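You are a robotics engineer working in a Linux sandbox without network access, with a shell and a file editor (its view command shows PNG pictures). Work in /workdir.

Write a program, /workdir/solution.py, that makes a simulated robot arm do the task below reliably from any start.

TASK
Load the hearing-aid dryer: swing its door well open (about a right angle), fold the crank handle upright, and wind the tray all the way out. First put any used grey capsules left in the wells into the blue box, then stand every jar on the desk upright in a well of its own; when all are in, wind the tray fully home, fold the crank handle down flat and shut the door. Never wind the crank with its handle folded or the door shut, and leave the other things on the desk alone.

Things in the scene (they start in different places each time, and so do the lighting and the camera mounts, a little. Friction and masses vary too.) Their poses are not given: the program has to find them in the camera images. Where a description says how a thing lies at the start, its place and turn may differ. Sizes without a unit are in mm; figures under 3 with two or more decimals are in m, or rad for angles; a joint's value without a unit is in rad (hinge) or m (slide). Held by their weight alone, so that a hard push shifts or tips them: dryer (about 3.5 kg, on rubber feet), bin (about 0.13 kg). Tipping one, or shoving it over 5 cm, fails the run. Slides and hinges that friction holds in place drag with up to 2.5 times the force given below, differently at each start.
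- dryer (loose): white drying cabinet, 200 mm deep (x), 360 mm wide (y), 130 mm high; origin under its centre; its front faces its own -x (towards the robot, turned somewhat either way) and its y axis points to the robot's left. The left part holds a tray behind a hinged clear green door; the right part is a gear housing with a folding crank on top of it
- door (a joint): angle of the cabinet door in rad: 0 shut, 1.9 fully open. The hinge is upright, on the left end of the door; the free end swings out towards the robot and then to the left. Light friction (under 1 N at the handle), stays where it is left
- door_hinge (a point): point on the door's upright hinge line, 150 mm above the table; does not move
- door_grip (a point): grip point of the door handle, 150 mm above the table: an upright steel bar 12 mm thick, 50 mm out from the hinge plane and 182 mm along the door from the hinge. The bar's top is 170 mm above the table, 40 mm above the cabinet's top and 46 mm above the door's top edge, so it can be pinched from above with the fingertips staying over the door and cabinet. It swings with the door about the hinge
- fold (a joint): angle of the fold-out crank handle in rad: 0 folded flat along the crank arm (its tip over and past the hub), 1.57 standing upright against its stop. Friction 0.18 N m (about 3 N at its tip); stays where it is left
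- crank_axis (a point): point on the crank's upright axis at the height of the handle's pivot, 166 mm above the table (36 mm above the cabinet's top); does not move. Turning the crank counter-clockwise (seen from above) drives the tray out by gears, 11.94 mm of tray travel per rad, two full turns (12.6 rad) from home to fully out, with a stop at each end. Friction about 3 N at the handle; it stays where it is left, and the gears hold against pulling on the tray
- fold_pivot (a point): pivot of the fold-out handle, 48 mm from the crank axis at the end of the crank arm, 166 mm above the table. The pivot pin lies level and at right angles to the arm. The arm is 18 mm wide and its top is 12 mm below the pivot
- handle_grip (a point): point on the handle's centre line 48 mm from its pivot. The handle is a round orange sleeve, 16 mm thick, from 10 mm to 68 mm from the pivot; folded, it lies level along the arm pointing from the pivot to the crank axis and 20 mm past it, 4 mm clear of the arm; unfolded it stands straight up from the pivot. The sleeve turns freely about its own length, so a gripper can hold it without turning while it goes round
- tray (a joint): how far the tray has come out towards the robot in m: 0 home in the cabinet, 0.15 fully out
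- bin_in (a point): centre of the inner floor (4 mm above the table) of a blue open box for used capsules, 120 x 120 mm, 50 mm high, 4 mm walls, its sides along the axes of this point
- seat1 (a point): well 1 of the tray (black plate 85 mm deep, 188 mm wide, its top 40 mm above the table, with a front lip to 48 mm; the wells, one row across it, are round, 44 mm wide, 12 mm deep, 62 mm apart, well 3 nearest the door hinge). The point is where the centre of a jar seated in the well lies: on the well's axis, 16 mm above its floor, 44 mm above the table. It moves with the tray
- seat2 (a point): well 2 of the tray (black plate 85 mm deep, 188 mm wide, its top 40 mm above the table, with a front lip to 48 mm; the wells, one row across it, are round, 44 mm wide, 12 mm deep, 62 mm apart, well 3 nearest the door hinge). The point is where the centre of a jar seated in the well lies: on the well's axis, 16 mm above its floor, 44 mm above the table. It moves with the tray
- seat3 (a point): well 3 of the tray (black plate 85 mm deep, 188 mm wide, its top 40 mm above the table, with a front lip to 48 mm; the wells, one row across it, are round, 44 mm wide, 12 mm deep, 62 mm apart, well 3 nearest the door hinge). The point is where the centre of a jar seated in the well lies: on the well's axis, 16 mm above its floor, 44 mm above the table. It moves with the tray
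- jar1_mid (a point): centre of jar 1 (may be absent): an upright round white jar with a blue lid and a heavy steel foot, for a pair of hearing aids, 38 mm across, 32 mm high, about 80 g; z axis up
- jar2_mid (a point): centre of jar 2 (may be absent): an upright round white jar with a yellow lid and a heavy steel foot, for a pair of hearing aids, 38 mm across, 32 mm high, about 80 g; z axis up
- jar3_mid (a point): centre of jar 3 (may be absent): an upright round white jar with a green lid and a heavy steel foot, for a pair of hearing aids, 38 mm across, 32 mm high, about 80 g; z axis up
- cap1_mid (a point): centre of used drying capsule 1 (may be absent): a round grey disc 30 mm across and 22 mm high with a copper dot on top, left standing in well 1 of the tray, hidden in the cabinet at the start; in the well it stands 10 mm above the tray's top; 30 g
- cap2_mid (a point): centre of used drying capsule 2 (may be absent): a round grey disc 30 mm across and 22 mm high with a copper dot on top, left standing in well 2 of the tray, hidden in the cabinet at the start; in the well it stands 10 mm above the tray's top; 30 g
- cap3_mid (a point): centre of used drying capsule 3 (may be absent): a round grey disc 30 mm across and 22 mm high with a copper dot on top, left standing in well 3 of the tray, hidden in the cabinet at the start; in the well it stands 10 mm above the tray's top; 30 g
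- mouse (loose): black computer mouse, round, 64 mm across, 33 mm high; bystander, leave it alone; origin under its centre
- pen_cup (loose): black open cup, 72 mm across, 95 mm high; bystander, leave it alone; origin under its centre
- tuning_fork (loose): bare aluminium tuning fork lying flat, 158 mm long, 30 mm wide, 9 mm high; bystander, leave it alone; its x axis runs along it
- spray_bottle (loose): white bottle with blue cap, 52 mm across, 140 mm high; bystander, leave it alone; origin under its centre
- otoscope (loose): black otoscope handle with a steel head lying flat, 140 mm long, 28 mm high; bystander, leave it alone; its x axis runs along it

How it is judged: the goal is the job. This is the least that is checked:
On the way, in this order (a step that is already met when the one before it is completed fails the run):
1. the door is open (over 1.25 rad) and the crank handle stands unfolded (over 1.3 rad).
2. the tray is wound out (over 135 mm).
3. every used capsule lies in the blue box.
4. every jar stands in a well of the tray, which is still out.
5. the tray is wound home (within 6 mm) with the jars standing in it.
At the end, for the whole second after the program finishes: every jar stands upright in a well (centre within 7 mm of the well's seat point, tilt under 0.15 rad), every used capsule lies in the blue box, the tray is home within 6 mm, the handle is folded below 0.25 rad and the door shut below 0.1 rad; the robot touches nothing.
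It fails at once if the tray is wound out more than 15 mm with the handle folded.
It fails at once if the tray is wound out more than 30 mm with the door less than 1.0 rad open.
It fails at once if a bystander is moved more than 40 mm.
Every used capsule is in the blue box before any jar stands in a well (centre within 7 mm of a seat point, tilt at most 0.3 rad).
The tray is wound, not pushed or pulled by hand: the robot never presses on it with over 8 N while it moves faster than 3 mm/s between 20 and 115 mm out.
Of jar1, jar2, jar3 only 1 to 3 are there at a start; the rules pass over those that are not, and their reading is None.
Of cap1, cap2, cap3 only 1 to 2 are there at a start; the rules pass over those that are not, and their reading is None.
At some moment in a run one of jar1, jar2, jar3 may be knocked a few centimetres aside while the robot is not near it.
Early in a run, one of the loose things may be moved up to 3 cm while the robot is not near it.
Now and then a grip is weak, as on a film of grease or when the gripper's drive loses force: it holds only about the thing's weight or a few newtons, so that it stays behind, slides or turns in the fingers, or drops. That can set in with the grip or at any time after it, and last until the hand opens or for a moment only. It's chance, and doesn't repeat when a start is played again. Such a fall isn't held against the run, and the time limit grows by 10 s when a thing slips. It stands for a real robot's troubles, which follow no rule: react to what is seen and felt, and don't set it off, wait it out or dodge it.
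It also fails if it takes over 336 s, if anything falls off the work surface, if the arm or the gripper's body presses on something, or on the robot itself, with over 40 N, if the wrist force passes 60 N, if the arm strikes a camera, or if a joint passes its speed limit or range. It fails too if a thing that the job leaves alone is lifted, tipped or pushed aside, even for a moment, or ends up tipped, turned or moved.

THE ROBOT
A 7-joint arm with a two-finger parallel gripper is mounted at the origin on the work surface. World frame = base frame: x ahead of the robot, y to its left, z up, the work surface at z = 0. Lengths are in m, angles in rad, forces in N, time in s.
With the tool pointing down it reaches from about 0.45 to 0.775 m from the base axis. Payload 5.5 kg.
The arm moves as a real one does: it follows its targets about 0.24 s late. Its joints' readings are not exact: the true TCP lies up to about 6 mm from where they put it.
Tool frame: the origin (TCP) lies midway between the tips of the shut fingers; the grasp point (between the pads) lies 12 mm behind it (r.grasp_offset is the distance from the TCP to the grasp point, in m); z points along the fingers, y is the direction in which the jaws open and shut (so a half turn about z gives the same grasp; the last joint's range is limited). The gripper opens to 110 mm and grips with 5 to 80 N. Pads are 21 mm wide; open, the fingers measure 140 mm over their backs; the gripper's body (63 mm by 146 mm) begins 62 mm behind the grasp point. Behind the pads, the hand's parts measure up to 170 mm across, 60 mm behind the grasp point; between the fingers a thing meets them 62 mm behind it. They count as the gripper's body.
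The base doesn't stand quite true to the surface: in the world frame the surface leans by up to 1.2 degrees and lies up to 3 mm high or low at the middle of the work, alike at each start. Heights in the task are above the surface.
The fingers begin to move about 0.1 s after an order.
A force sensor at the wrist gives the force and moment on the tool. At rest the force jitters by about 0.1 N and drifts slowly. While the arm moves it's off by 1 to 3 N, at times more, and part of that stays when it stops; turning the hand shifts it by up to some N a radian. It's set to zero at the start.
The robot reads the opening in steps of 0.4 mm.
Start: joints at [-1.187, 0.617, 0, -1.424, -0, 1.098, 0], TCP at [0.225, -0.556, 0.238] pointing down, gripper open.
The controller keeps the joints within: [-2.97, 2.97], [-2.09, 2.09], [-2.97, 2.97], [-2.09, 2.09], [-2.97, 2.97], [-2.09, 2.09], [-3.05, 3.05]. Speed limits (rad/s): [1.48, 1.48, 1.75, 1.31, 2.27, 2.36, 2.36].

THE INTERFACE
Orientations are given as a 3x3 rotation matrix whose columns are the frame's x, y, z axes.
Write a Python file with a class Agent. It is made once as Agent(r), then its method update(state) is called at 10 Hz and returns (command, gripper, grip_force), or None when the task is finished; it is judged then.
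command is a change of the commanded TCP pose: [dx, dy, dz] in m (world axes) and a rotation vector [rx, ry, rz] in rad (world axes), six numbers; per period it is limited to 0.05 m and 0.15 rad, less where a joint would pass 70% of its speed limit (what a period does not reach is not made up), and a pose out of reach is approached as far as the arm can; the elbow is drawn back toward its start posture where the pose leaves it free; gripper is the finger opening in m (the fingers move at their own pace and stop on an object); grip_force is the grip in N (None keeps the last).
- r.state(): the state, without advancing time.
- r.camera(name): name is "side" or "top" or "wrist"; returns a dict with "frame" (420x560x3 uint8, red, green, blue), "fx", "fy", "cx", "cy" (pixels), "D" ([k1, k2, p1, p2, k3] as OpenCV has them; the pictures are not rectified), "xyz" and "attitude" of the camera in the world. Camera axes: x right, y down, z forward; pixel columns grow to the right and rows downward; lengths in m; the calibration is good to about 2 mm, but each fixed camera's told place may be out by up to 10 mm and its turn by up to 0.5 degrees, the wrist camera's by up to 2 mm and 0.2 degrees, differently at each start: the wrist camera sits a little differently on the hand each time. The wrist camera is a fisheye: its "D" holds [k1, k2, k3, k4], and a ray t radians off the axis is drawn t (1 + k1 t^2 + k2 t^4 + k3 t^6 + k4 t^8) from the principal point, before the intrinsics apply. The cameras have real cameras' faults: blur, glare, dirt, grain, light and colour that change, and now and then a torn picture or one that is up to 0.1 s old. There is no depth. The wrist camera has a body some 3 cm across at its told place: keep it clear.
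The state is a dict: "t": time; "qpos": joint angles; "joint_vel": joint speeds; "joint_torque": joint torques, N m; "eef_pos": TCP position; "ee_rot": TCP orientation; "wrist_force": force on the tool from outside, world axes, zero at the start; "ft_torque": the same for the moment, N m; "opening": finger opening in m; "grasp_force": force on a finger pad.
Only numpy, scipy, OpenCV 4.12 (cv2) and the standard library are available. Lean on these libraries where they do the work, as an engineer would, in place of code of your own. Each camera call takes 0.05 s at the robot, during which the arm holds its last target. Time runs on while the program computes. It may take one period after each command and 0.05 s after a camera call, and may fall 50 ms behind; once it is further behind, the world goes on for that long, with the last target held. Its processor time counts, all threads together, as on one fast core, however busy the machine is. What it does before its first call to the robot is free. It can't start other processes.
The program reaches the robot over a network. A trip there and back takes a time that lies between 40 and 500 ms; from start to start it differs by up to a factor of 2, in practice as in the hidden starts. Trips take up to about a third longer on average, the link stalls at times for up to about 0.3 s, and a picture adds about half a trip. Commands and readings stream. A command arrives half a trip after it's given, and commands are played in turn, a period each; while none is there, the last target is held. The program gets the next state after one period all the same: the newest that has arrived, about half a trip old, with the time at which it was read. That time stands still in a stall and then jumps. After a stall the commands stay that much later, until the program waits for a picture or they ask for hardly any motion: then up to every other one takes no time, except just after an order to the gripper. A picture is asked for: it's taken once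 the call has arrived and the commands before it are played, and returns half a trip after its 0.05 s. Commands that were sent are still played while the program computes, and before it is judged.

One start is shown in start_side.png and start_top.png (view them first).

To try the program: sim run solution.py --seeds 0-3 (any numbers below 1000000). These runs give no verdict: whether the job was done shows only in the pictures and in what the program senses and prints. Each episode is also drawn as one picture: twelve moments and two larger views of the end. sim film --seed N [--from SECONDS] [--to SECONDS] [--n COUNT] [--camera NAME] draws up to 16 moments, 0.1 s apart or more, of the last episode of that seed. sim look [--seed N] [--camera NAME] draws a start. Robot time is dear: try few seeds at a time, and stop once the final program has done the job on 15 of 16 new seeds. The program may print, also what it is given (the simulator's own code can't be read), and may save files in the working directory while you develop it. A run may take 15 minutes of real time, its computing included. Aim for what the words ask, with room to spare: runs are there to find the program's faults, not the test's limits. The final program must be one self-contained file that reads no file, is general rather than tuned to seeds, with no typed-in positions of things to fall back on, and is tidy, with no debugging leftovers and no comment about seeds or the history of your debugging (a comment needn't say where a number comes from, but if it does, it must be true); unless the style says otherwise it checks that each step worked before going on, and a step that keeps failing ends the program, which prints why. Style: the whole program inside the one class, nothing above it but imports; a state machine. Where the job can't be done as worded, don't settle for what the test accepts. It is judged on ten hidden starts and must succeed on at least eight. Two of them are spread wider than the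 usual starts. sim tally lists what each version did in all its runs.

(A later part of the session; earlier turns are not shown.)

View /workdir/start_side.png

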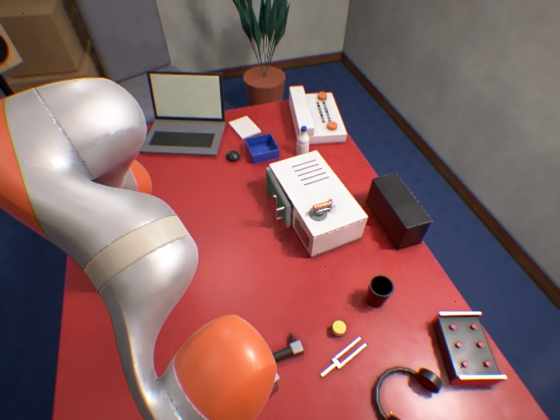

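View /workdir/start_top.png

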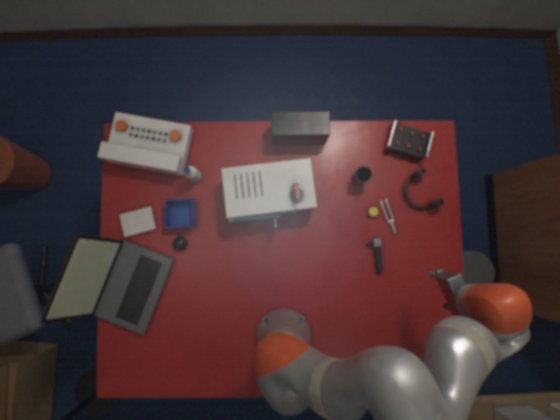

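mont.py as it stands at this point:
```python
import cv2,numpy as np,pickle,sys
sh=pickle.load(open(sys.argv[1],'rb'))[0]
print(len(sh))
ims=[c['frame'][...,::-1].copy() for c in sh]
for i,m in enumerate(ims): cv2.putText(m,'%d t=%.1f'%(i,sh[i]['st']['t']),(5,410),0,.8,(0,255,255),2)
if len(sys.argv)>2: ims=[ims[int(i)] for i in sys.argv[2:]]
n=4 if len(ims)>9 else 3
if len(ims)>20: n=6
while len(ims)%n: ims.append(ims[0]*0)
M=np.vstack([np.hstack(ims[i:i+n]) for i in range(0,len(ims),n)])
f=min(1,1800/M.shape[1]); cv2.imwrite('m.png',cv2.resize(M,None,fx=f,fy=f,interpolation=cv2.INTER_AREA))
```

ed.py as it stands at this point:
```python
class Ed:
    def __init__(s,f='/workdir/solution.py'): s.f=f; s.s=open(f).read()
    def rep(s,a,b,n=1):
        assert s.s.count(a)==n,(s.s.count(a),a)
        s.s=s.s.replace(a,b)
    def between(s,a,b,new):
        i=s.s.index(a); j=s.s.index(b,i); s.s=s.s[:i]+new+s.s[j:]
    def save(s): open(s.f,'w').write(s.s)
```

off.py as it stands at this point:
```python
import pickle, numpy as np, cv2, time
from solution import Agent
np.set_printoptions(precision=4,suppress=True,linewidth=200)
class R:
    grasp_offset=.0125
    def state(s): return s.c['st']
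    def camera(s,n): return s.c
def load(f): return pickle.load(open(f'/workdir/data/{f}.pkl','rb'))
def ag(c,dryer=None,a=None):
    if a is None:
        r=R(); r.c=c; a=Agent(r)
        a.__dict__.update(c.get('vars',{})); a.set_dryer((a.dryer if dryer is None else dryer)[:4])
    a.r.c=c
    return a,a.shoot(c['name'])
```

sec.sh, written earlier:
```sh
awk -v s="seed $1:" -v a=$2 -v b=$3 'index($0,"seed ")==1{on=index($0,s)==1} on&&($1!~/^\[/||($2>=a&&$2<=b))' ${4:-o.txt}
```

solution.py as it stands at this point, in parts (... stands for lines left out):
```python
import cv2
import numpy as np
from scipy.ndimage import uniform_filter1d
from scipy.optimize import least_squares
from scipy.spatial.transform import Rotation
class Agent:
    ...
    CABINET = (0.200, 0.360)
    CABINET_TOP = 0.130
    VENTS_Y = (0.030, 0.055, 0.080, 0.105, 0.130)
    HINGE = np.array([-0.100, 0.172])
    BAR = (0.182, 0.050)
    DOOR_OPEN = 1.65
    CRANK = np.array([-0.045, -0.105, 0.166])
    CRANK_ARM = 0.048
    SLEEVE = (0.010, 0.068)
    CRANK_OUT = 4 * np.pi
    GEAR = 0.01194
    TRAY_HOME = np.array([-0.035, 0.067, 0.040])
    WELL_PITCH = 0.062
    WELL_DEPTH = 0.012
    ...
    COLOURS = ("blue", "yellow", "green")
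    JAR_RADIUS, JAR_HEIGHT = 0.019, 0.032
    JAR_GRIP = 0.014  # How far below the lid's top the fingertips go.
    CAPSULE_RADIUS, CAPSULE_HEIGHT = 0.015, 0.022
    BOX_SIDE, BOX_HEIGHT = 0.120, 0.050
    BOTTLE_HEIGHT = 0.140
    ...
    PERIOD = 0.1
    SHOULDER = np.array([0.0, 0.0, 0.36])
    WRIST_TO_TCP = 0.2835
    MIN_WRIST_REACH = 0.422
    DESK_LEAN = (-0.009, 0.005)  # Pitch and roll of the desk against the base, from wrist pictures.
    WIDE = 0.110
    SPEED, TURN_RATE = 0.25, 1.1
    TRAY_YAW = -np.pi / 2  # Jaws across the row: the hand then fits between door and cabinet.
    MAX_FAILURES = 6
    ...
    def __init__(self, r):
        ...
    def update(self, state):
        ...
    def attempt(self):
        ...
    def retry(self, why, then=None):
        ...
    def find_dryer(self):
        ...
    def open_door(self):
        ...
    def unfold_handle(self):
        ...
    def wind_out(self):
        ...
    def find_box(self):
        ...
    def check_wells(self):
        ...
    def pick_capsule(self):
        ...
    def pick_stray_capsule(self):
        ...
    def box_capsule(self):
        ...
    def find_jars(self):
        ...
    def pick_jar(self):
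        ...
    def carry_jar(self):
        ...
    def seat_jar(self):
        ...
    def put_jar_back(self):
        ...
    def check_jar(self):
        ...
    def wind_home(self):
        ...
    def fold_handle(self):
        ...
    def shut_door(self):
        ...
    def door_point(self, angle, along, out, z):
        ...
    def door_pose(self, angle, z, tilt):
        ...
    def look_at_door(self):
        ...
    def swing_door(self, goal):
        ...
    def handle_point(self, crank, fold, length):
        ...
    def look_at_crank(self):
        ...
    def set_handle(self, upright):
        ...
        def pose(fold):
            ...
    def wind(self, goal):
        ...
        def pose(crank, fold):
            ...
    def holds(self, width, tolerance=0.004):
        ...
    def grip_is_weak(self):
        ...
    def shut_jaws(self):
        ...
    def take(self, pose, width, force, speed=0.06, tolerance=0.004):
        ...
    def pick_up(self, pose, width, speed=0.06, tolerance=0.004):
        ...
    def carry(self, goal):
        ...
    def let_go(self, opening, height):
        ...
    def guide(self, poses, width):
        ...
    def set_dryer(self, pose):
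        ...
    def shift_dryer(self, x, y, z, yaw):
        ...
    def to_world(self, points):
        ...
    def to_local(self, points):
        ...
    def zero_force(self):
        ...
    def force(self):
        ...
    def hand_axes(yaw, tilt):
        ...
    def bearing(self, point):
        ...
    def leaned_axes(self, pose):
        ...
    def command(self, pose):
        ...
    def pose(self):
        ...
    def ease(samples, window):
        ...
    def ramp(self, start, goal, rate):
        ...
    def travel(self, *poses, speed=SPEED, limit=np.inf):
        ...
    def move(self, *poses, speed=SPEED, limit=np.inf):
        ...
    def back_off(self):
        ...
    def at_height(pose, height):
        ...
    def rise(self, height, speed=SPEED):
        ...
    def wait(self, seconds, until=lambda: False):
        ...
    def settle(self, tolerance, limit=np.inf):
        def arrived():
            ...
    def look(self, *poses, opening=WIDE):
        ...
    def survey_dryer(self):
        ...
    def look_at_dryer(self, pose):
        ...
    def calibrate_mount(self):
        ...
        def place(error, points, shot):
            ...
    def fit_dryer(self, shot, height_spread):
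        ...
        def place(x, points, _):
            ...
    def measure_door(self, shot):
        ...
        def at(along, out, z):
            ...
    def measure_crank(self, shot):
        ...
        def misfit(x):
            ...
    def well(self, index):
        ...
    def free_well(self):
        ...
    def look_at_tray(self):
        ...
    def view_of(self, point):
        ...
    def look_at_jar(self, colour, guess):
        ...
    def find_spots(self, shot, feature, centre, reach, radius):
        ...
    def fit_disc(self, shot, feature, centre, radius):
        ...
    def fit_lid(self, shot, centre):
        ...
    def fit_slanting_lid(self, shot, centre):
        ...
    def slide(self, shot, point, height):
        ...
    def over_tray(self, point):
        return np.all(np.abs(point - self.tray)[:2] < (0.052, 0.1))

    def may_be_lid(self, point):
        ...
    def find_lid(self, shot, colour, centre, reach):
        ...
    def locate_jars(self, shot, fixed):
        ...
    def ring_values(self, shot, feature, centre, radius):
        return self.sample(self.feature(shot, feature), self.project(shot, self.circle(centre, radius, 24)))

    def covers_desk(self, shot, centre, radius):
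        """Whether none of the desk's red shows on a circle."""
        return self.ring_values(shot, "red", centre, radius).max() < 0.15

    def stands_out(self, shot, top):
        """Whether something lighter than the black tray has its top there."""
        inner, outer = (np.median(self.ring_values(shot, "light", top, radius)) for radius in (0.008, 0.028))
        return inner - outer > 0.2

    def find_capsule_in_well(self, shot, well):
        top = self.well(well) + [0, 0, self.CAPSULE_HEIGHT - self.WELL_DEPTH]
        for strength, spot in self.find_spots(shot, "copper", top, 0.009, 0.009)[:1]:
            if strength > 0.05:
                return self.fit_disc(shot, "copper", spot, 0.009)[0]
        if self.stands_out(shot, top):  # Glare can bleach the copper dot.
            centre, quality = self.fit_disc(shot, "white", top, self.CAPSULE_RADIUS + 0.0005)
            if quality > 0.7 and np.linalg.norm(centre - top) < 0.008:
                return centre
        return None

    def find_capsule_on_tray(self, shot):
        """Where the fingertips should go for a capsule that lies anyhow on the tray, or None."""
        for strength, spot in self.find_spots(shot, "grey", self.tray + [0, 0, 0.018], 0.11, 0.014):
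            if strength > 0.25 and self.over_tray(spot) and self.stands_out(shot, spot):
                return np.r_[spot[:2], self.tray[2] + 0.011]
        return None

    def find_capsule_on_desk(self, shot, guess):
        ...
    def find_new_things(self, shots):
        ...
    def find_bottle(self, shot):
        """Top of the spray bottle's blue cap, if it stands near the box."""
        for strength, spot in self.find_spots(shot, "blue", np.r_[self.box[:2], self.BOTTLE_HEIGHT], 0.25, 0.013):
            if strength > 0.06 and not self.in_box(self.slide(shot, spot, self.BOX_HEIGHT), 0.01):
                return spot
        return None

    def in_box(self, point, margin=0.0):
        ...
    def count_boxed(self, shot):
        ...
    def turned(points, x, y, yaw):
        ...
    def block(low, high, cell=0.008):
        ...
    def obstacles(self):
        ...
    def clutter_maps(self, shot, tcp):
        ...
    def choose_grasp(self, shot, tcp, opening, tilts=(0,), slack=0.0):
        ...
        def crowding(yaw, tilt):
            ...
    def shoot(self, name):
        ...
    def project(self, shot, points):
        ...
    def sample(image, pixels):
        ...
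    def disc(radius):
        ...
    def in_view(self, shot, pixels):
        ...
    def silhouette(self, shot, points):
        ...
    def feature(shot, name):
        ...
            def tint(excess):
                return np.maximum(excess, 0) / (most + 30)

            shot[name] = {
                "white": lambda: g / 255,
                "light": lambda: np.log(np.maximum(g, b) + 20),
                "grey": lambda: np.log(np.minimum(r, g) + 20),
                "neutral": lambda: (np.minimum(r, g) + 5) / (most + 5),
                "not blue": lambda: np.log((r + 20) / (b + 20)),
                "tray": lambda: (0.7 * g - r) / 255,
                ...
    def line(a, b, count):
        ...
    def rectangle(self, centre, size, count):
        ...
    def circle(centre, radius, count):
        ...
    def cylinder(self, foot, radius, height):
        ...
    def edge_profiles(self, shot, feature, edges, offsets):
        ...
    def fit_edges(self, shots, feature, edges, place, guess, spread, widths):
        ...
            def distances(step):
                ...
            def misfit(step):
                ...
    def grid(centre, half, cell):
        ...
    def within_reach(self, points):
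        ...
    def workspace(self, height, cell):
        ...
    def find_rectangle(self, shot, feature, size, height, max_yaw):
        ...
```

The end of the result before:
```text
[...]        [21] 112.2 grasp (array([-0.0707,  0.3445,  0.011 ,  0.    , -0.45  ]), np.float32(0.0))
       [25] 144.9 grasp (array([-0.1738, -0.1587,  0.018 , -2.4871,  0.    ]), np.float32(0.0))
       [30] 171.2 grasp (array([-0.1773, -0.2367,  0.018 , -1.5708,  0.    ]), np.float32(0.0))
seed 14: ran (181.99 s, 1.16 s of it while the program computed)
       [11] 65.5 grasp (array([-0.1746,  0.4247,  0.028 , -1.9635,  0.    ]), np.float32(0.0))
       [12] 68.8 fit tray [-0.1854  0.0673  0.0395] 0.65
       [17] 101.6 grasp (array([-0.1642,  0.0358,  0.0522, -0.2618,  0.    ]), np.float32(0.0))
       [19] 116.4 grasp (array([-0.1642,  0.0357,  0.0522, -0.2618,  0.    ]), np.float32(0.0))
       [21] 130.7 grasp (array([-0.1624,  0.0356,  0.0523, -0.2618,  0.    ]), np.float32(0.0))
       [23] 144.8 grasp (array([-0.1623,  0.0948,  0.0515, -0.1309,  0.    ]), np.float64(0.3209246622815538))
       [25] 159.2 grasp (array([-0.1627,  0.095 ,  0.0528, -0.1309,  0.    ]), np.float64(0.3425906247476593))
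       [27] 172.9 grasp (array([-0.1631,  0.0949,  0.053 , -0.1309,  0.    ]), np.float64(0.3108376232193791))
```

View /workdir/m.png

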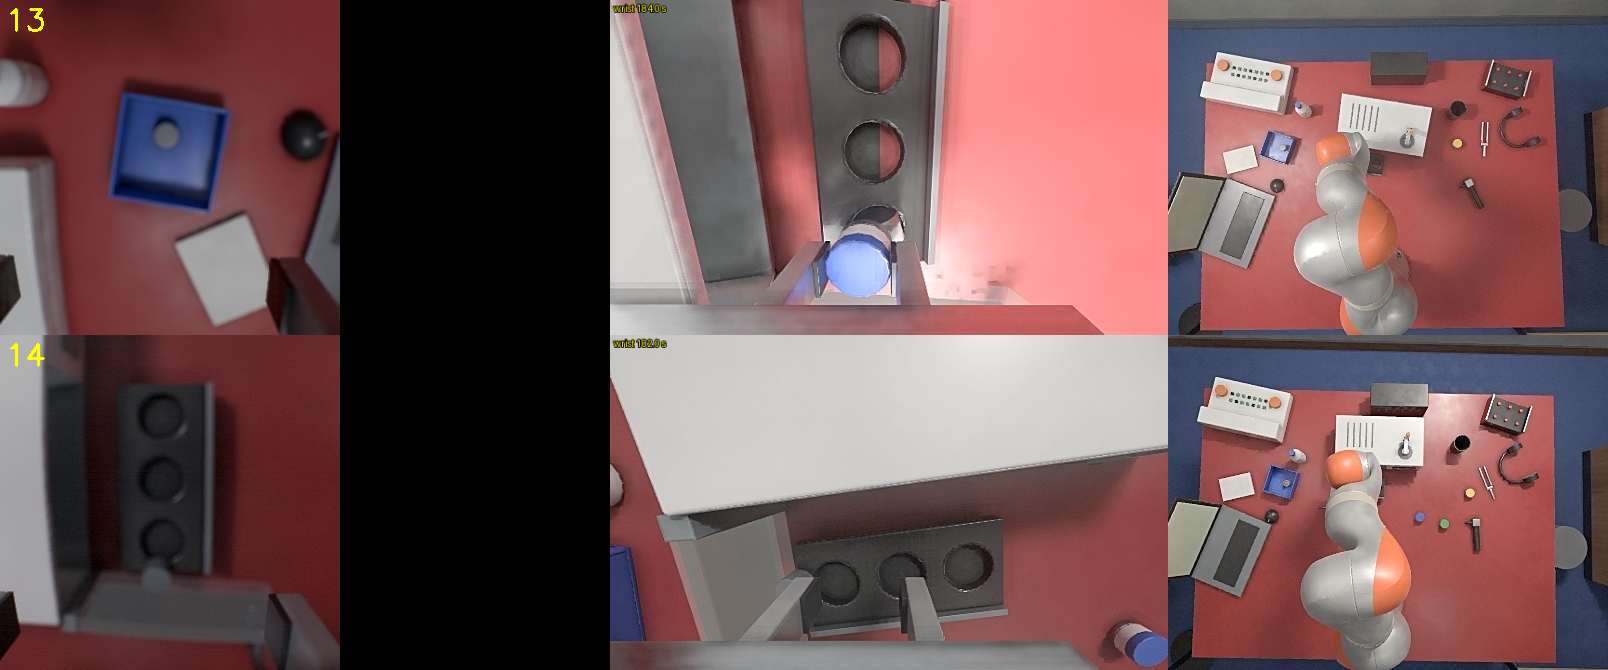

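```bash
cd /workdir; bash sec.sh 13 81 190; sim film --seed 13 --from 154.1 --to 155.6 --n 16 --camera wrist;cp $(ls -t pics/part* | head -1) m2.png; python3 mont.py data/s13.pkl 13 15 18 19 21 27 28 29 32
```

View /workdir/m2.png

View /workdir/pics/film_20_13.png

```text
seed 13: stopped at 184.01 s: the force at the wrist passed 60 N (184.01 s, 3.09 s of it while the program computed)
  peaks : {'wrist_N': 61.45, 'joint_speed': 0.65}
    DROP 77.2 [-0.1852  0.2783  0.2001]
       [13] 82.4 spots not blue [(0.13, [-0.226, 0.483, 0.024]), (0.05, [-0.181, 0.474, 0.024]), (0.04, [-0.153, 0.47, 0.024])]
    82 s, box_capsule: the capsule slipped from the fingers; trying again.
       [13] 82.4 -> check_wells
       [14] 87.2 fit tray [-0.1863  0.0673  0.0402] 1.0
       [14] 87.2 spots copper []
       [14] 87.2 spots copper []
       [14] 87.2 spots copper []
       [14] 87.2 -> pick_stray_capsule
       [15] 87.7 fit tray [-0.1863  0.0673  0.0399] 1.0
       [15] 87.7 spots grey [(0.46, [-0.108, 0.076, 0.059]), (0.45, [-0.108, 0.048, 0.059]), (0.34, [-0.188, 0.12, 0.059])]
       [15] 87.7 grasp (array([-0.167 ,  0.0988,  0.0519,  0.    ,  0.    ]), np.float64(10.204703055201582))
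       [15] 95.5 take the jaws shut to 0 mm 0.0004 0.0 [-0.2  0.  -0.1]
    97 s, pick_stray_capsule: the jaws shut to 0 mm; trying again.
       [15] 96.8 -> check_wells
       [16] 103.1 fit tray [-0.1863  0.0674  0.0399] 1.0
       [16] 103.1 spots copper []
       [16] 103.1 spots copper []
       [16] 103.1 spots copper []
       [16] 103.1 -> pick_stray_capsule
       [17] 104.6 fit tray [-0.1864  0.0672  0.0397] 1.0
       [17] 104.6 spots grey [(0.47, [-0.106, 0.076, 0.059]), (0.46, [-0.106, 0.032, 0.059]), (0.33, [-0.188, 0.12, 0.059])]
       [20] 109.8 spots not blue [(0.14, [-0.226, 0.483, 0.024]), (0.05, [-0.179, 0.474, 0.024]), (0.02, [-0.235, 0.418, 0.024])]
       [20] 109.8 spots new [(0.33, [-0.071, 0.344, 0.02])]
       [20] 109.8 spots new [(0.2, [-0.065, 0.356, 0.02]), (0.2, [-0.451, 0.4, 0.02]), (0.2, [-0.431, 0.412, 0.02])]
       [20] 109.8 spots new [(0.19, [-0.079, 0.346, 0.02]), (0.08, [-0.191, 0.082, 0.02]), (0.01, [-0.035, 0.35, 0.02])]
       [21] 112.2 spots neutral [(0.35, [-0.071, 0.344, 0.02])]
       [21] 112.2 grasp (array([-0.0707,  0.3445,  0.011 ,  0.    , -0.45  ]), np.float32(0.0))
       [21] 119.8 take None 0.0293 20.0 [-0.4 -0.1  0.7]
       [21] 121.2 -> box_capsule
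       [22] 132.7 spots not blue [(0.42, [-0.188, 0.427, 0.024]), (0.13, [-0.226, 0.483, 0.024]), (0.04, [-0.151, 0.47, 0.024])]
       [22] 132.7 -> check_wells
       [23] 137.7 fit tray [-0.1863  0.0673  0.04  ] 1.0
       [23] 137.7 spots copper []
       [23] 137.7 spots copper []
       [23] 137.7 spots copper []
       [23] 137.7 -> find_jars
       [24] 140.9 spots blue [(0.31, [-0.176, -0.238, 0.032]), (0.03, [-0.053, -0.081, 0.032]), (0.03, [-0.212, 0.031, 0.032])]
       [24] 140.9 fit None [-0.1768 -0.2379  0.0193] 1.0
       [24] 140.9 spots yellow [(0.21, [-0.046, -0.338, 0.032]), (0.01, [-0.174, -0.162, 0.032])]
       [24] 140.9 fit None [-0.0459 -0.3375  0.0195] 1.0
       [24] 140.9 spots green [(0.15, [-0.174, -0.162, 0.032])]
       [24] 140.9 fit None [-0.1732 -0.1603  0.0191] 1.0
       [24] 140.9 -> pick_jar
       [25] 144.9 spots green [(0.18, [-0.173, -0.16, 0.032])]
       [25] 144.9 fit None [-0.1738 -0.1587  0.0193] 1.0
       [25] 144.9 grasp (array([-0.1738, -0.1587,  0.018 , -2.4871,  0.    ]), np.float32(0.0))
       [26] 148.2 fit None [-0.1738 -0.1576  0.0335  0.0191] 1.0
       [26] 150.6 take None 0.0376 20.0 [-0.  -0.3  0.5]
       [26] 151.9 -> carry_jar
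    DROP 154.1 [-0.1858  0.0455  0.125 ]
    156 s, carry_jar: the green jar slipped from the fingers; trying again.
       [26] 156.3 -> find_jars
       [27] 160.8 spots blue [(0.28, [-0.176, -0.238, 0.032]), (0.04, [-0.05, -0.114, 0.032]), (0.03, [-0.01, -0.102, 0.032])]
       [27] 160.8 fit None [-0.177  -0.2381  0.0191] 0.81
       [27] 160.8 spots yellow [(0.22, [-0.046, -0.338, 0.032])]
       [27] 160.8 fit None [-0.0454 -0.3388  0.0194] 0.77
       [27] 160.8 spots green []
       [29] 164.9 spots blue [(0.28, [-0.176, -0.238, 0.032]), (0.04, [-0.05, -0.114, 0.032]), (0.03, [-0.01, -0.102, 0.032])]
       [29] 164.9 fit None [-0.177  -0.2381  0.0191] 0.81
       [29] 164.9 spots yellow [(0.22, [-0.046, -0.338, 0.032])]
       [29] 164.9 fit None [-0.0454 -0.3388  0.0194] 0.77
       [29] 164.9 spots green []
       [29] 164.9 spots green [(0.02, [-0.176, 0.152, 0.032]), (0.01, [-0.376, 0.479, 0.032])]
       [29] 164.9 spots green []
       [29] 164.9 -> pick_jar
       [30] 171.2 spots blue [(0.34, [-0.177, -0.238, 0.032])]
       [30] 171.2 fit None [-0.1773 -0.2367  0.0193] 1.0
       [30] 171.2 grasp (array([-0.1773, -0.2367,  0.018 , -1.5708,  0.    ]), np.float32(0.0))
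       [31] 173.3 fit None [-0.1767 -0.2364  0.0333  0.0191] 1.0
       [31] 175.4 take None 0.0376 20.0 [-0.4  0.3  3.2]
       [31] 176.8 -> carry_jar
       [32] 181.3 fit None [-0.1861  0.1292  0.0989  0.019 ] 1.0
       [32] 181.3 -> seat_jar
picture: /workdir/pics/part_6_13.png
33
```

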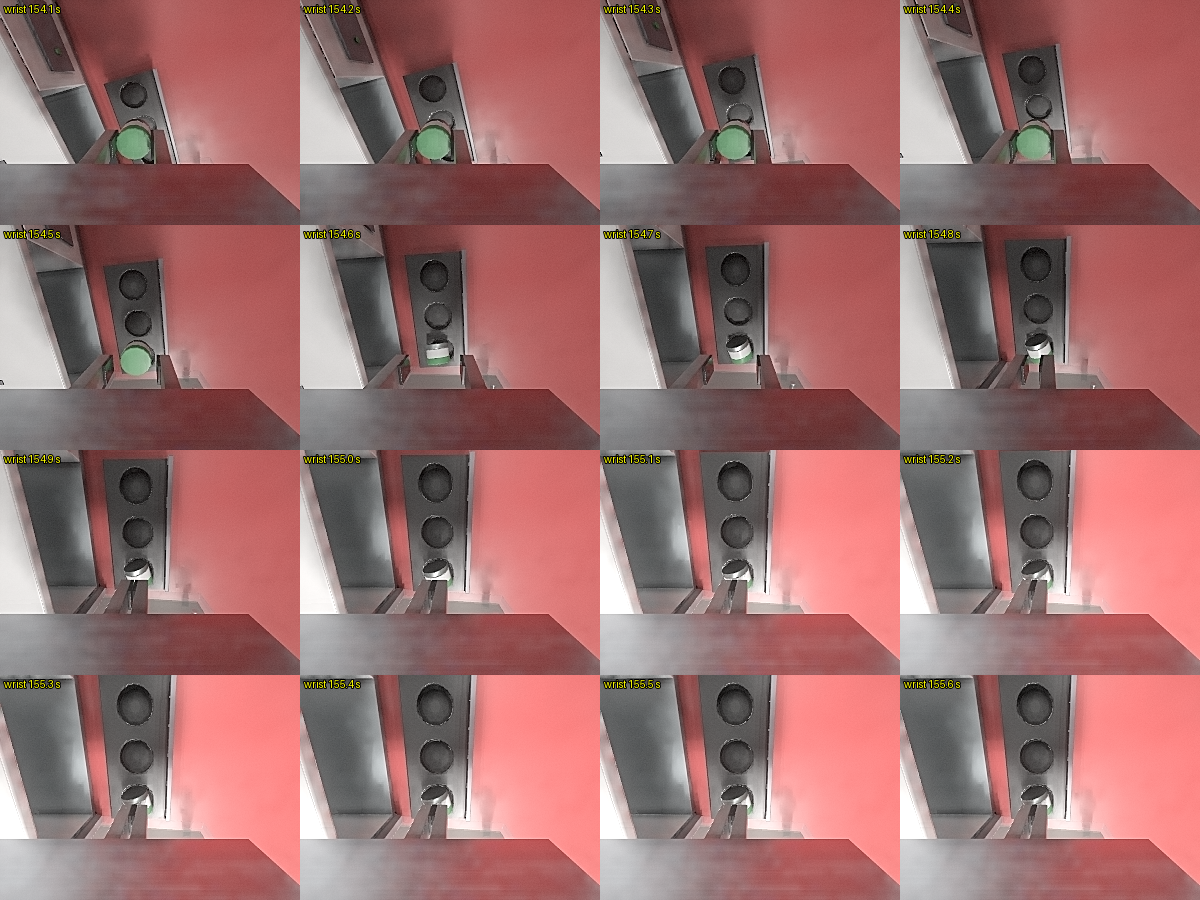

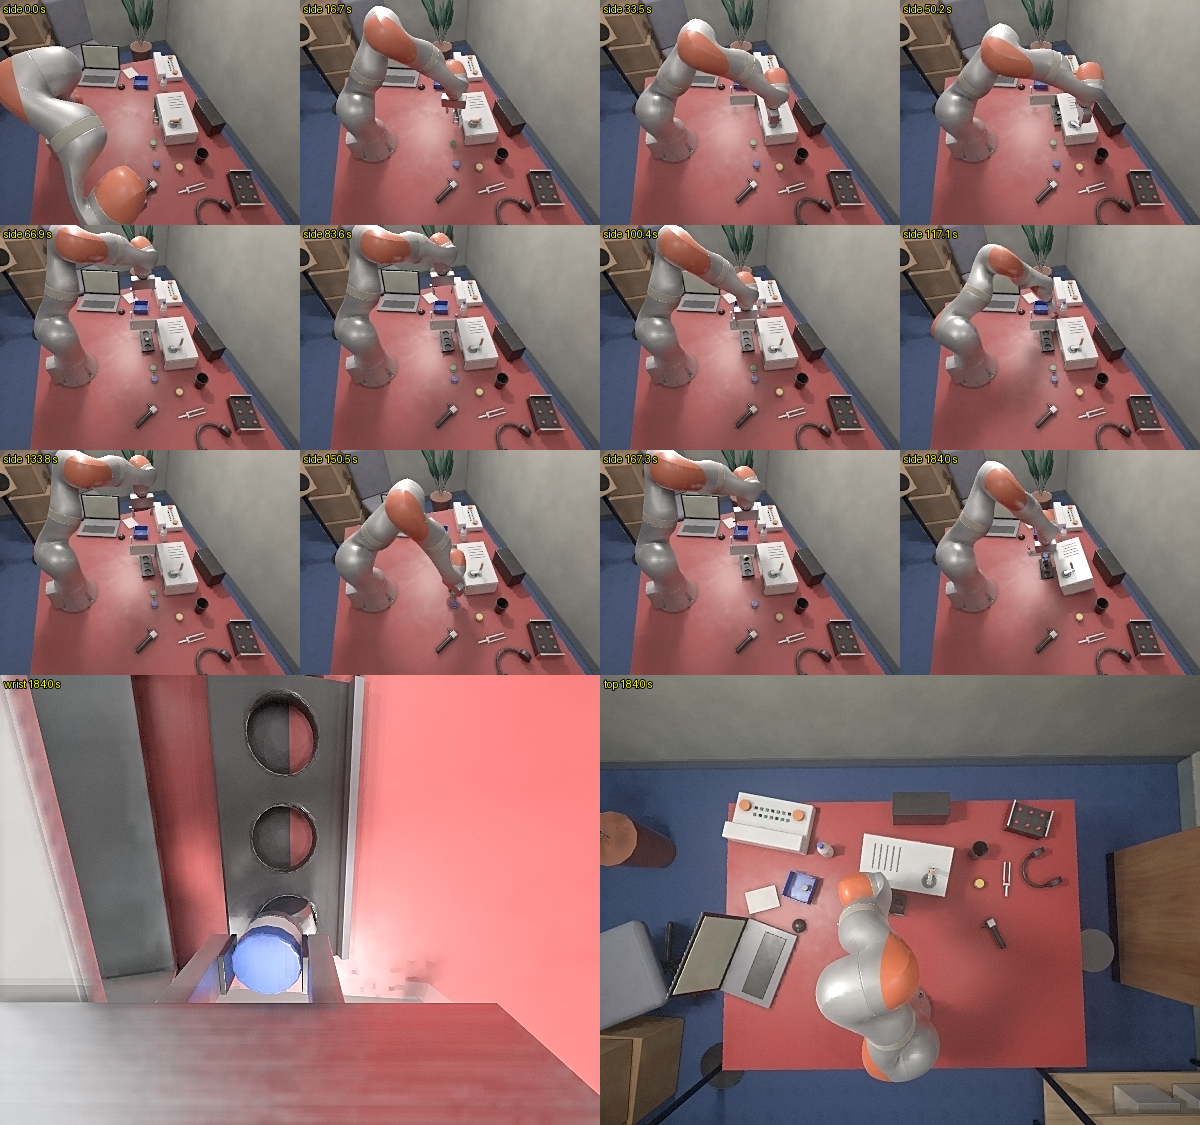

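```bash
cd /workdir; python3 - <<'E'
from ed import Ed
e=Ed()
e.between("    def stands_out(","    def find_capsule_in_well",'''    def stands_out(self, shot, top):
        """Whether something lighter than the black plate around it has its top there."""
        plate = self.tray + self.block((-0.036, -0.088, 0), (0.036, 0.088, 0), 0.004)
        near = plate[np.abs(np.linalg.norm(plate - self.slide(shot, top, self.tray[2]), axis=1) - 0.034) < 0.008]
        around = self.sample(self.feature(shot, "light"), self.project(shot, near[None]))
        self.dbg = np.median(self.ring_values(shot, "light", top, 0.007)) - np.percentile(around, 65)
        return np.median(self.ring_values(shot, "light", top, 0.007)) - np.percentile(around, 65) > 0.15

''')
e.rep("if strength > 0.25 and self.over_tray(spot)","if strength > 0.1 and self.over_tray(spot)")
e.rep("< (0.052, 0.1))","< (0.052, 0.103))")
e.rep('''            if strength > 0.06 and not self.in_box(''','''            if strength > 0.14 and not self.in_box(''')
e.rep('''                "tray": lambda''','''                "dark": lambda: -np.log(most + 20),
                "tray": lambda''')
e.save()
E
python3 - <<'E'
from off import *
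for f in ('s0','s3','s7','s8','s9','s13','s14'):
    sh,_=load(f); print(f); c=[c for c in sh if c['step']=='box_capsule'][0]; a,s=ag(c)
    print('  bottle',[(round(float(k),2),p[:2].round(3).tolist()) for k,p in a.find_spots(s, "blue", np.r_[a.box[:2], .14], 0.3, 0.013) if not a.in_box(a.slide(s,p,.05),.01)][:3])
    for c in sh:
        if c['name']!='wrist': continue
        a,s=ag(c)
        if c['step']=='find_jars': print('  cup',[(round(float(k),2),p[:2].round(3).tolist()) for k,p in a.find_spots(s,'dark',np.array([-.15,-.25,.08]),.4,.036)][:4])
    for c in [c for c in sh if c['step'] in('check_wells','check_jar')][:5]:
        a,s=ag(c); o=[]
        for w in range(3): a.stands_out(s,a.well(w)+[0,0,.02]); o.append(round(float(a.dbg),2))
        print('  ',c['step'],o,[(round(float(k),2),p[:2].round(3).tolist(),a.stands_out(s,p) and 0 or round(float(a.dbg),2)) for k,p in a.find_spots(s, "grey", a.tray + [0, 0, 0.018], 0.11, 0.014) if a.over_tray(p) and k>.05 and (a.stands_out(s,p) or a.dbg>.08)][:4])
E
```

```text
s0
  bottle [(0.17, [0.045, 0.353])]
  cup [(0.7, [-0.028, -0.403]), (0.18, [-0.163, -0.048]), (0.17, [-0.024, -0.223])]
  cup [(0.74, [-0.028, -0.403]), (0.36, [-0.172, -0.012]), (0.22, [-0.163, 0.065]), (0.16, [-0.015, -0.228])]
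   check_wells [-0.12, -0.18, 0.42] [(0.8, [-0.186, 0.125], 0.43), (0.24, [-0.207, 0.093], 0.1), (0.11, [-0.232, 0.163], 0.35)]
   check_wells [-0.12, -0.18, -0.37] [(0.32, [-0.166, 0.096], 0.1), (0.26, [-0.206, 0.096], 0.18), (0.1, [-0.232, 0.164], 0.33)]
   check_jar [-0.13, -0.12, 0.53] [(0.27, [-0.188, 0.127], 0.5), (0.22, [-0.208, 0.092], 0.15), (0.21, [-0.16, 0.087], 0.1), (0.11, [-0.232, 0.164], 0.39)]
s3
  bottle [(0.22, [-0.013, 0.387]), (0.06, [-0.269, 0.57]), (0.04, [-0.307, 0.45])]
  cup [(0.82, [0.016, -0.326]), (0.49, [-0.163, -0.021]), (0.46, [-0.172, 0.083]), (0.35, [-0.011, -0.236])]
   check_wells [-0.18, 0.63, 0.7] [(1.08, [-0.187, 0.065], 0.61), (1.08, [-0.187, 0.125], 0.7), (0.71, [-0.162, 0.037], 0.1), (0.64, [-0.211, 0.039], 0.09)]
   check_wells [-0.17, 0.61, 0.67] [(1.21, [-0.186, 0.065], 0.59), (1.11, [-0.186, 0.125], 0.69), (0.73, [-0.163, 0.037], 0.1), (0.62, [-0.212, 0.039], 0.09)]
   check_wells [-0.18, -0.2, 0.68] [(1.12, [-0.186, 0.125], 0.68), (0.76, [-0.163, 0.095], 0.12), (0.67, [-0.161, 0.037], 0.14), (0.51, [-0.209, 0.093], 0.1)]
   check_jar [-0.17, -0.15, 0.93] [(0.67, [-0.161, 0.037], 0.13), (0.51, [-0.184, 0.126], 0.88), (0.5, [-0.16, 0.09], 0.1), (0.4, [-0.217, 0.088], 0.11)]
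   check_jar [-0.17, 0.92, 0.95] [(0.52, [-0.217, 0.03], 0.18), (0.51, [-0.184, 0.128], 0.94), (0.31, [-0.186, 0.067], 0.92), (0.09, [-0.144, 0.161], 0.38)]
s7
  bottle [(0.08, [-0.316, 0.393]), (0.08, [-0.313, 0.496]), (0.03, [-0.314, 0.554])]
  cup [(0.42, [-0.163, 0.047]), (0.41, [-0.163, -0.016]), (0.37, [-0.136, -0.192]), (0.27, [0.016, -0.601])]
   check_wells [-0.12, 0.35, -0.23] [(0.82, [-0.185, 0.069], 0.33)]
   check_wells [-0.14, -0.2, -0.28] [(0.29, [-0.204, 0.038], 0.1), (0.22, [-0.206, 0.098], 0.12), (0.17, [-0.173, 0.096], 0.1), (0.13, [-0.209, -0.007], 0.09)]
   check_jar [-0.12, -0.17, 1.06] [(0.31, [-0.18, 0.129], 1.03), (0.28, [-0.203, 0.04], 0.08), (0.22, [-0.206, 0.092], 0.15), (0.14, [-0.21, -0.007], 0.11)]
   check_jar [-0.13, 1.01, 1.07] [(1.43, [-0.183, 0.069], 1.04), (0.28, [-0.18, 0.129], 1.07)]
   check_jar [0.9, 1.04, 1.07] [(1.41, [-0.183, 0.07], 1.05), (0.78, [-0.181, 0.01], 0.93), (0.28, [-0.18, 0.129], 1.07)]
s8
  bottle [(0.24, [0.036, 0.26]), (0.05, [-0.168, 0.483]), (0.02, [-0.164, 0.2])]
  cup [(0.89, [-0.02, -0.412]), (0.58, [-0.177, 0.038]), (0.03, [-0.118, -0.578]), (0.03, [-0.038, -0.097])]
  cup [(0.54, [-0.177, 0.047]), (0.51, [-0.024, -0.38]), (0.05, [-0.339, -0.452]), (0.03, [-0.128, -0.133])]
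   check_wells [0.41, -0.13, -0.16] [(0.89, [-0.185, 0.008], 0.39), (0.38, [-0.208, 0.095], 0.09)]
   check_wells [0.39, -0.14, -0.2] [(0.95, [-0.186, 0.007], 0.39)]
   check_wells [0.41, -0.15, -0.2] [(0.95, [-0.187, 0.007], 0.39), (0.35, [-0.207, 0.095], 0.09)]
   check_wells [-0.13, -0.15, -0.19] [(0.34, [-0.207, 0.095], 0.09), (0.29, [-0.163, 0.03], 0.1)]
   check_jar [-0.12, -0.15, 0.86] [(0.46, [-0.191, 0.123], 0.83), (0.27, [-0.163, 0.03], 0.1)]
s9
  bottle [(0.23, [0.076, 0.332]), (0.03, [-0.278, 0.524]), (0.03, [-0.243, 0.215])]
  cup [(0.68, [-0.028, -0.344]), (0.26, [-0.168, -0.048]), (0.21, [-0.033, -0.228]), (0.12, [-0.136, 0.092])]
  cup [(0.77, [-0.028, -0.344]), (0.35, [-0.182, 0.002]), (0.28, [-0.02, -0.236]), (0.21, [-0.141, 0.092])]
   check_wells [0.41, 0.36, -0.31] [(0.76, [-0.185, 0.065], 0.35), (0.65, [-0.185, 0.009], 0.39), (0.23, [-0.164, 0.098], 0.1)]
   check_wells [-0.07, 0.33, -0.33] [(0.72, [-0.186, 0.065], 0.33), (0.24, [-0.165, 0.098], 0.1), (0.17, [-0.235, 0.165], 0.36)]
   check_jar [-0.09, -0.1, 0.71] [(0.81, [-0.186, 0.126], 0.7), (0.16, [-0.235, 0.165], 0.42), (0.15, [-0.158, 0.091], 0.18)]
   check_jar [-0.06, 0.78, 0.72] [(0.81, [-0.186, 0.126], 0.7), (0.33, [-0.188, 0.067], 0.78), (0.17, [-0.235, 0.165], 0.4)]
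s13
  bottle [(0.28, [-0.014, 0.358]), (0.03, [-0.362, 0.436]), (0.03, [-0.464, 0.459])]
  cup [(0.3, [-0.046, -0.223]), (0.23, [-0.182, -0.039]), (0.08, [-0.254, -0.434]), (0.07, [-0.222, 0.092])]
  cup [(0.48, [-0.177, -0.007]), (0.27, [-0.042, -0.223]), (0.09, [-0.254, -0.416]), (0.07, [-0.06, -0.376])]
   check_wells [-0.15, 0.4, -0.23] [(0.79, [-0.185, 0.069], 0.41), (0.27, [-0.236, 0.162], 0.18), (0.25, [-0.213, 0.158], 0.45)]
   check_wells [-0.15, -0.16, -0.28] [(0.26, [-0.237, 0.16], 0.18), (0.25, [-0.207, 0.097], 0.11), (0.25, [-0.213, 0.158], 0.34)]
   check_wells [-0.15, -0.16, -0.26] [(0.26, [-0.237, 0.16], 0.18), (0.25, [-0.213, 0.158], 0.37), (0.24, [-0.207, 0.097], 0.12)]
   check_wells [-0.15, -0.17, -0.25] [(0.26, [-0.237, 0.16], 0.16), (0.25, [-0.213, 0.158], 0.37), (0.24, [-0.207, 0.097], 0.11)]
s14
  bottle [(0.23, [-0.064, 0.353]), (0.06, [-0.326, 0.462]), (0.06, [-0.35, 0.472])]
   check_wells [-0.08, 0.41, 0.41] [(0.99, [-0.187, 0.067], 0.39), (0.64, [-0.185, 0.125], 0.42), (0.6, [-0.164, 0.036], 0.09)]
   check_wells [-0.09, -0.09, 0.35] [(0.9, [-0.185, 0.123], 0.38), (0.61, [-0.164, 0.036], 0.12)]
   check_wells [-0.08, -0.11, -0.2] [(0.59, [-0.164, 0.036], 0.11), (0.22, [-0.159, -0.011], 0.08)]
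   check_wells [-0.08, -0.11, -0.2] [(0.62, [-0.164, 0.036], 0.1)]
   check_wells [-0.07, -0.1, -0.21] [(0.61, [-0.164, 0.036], 0.1)]
```

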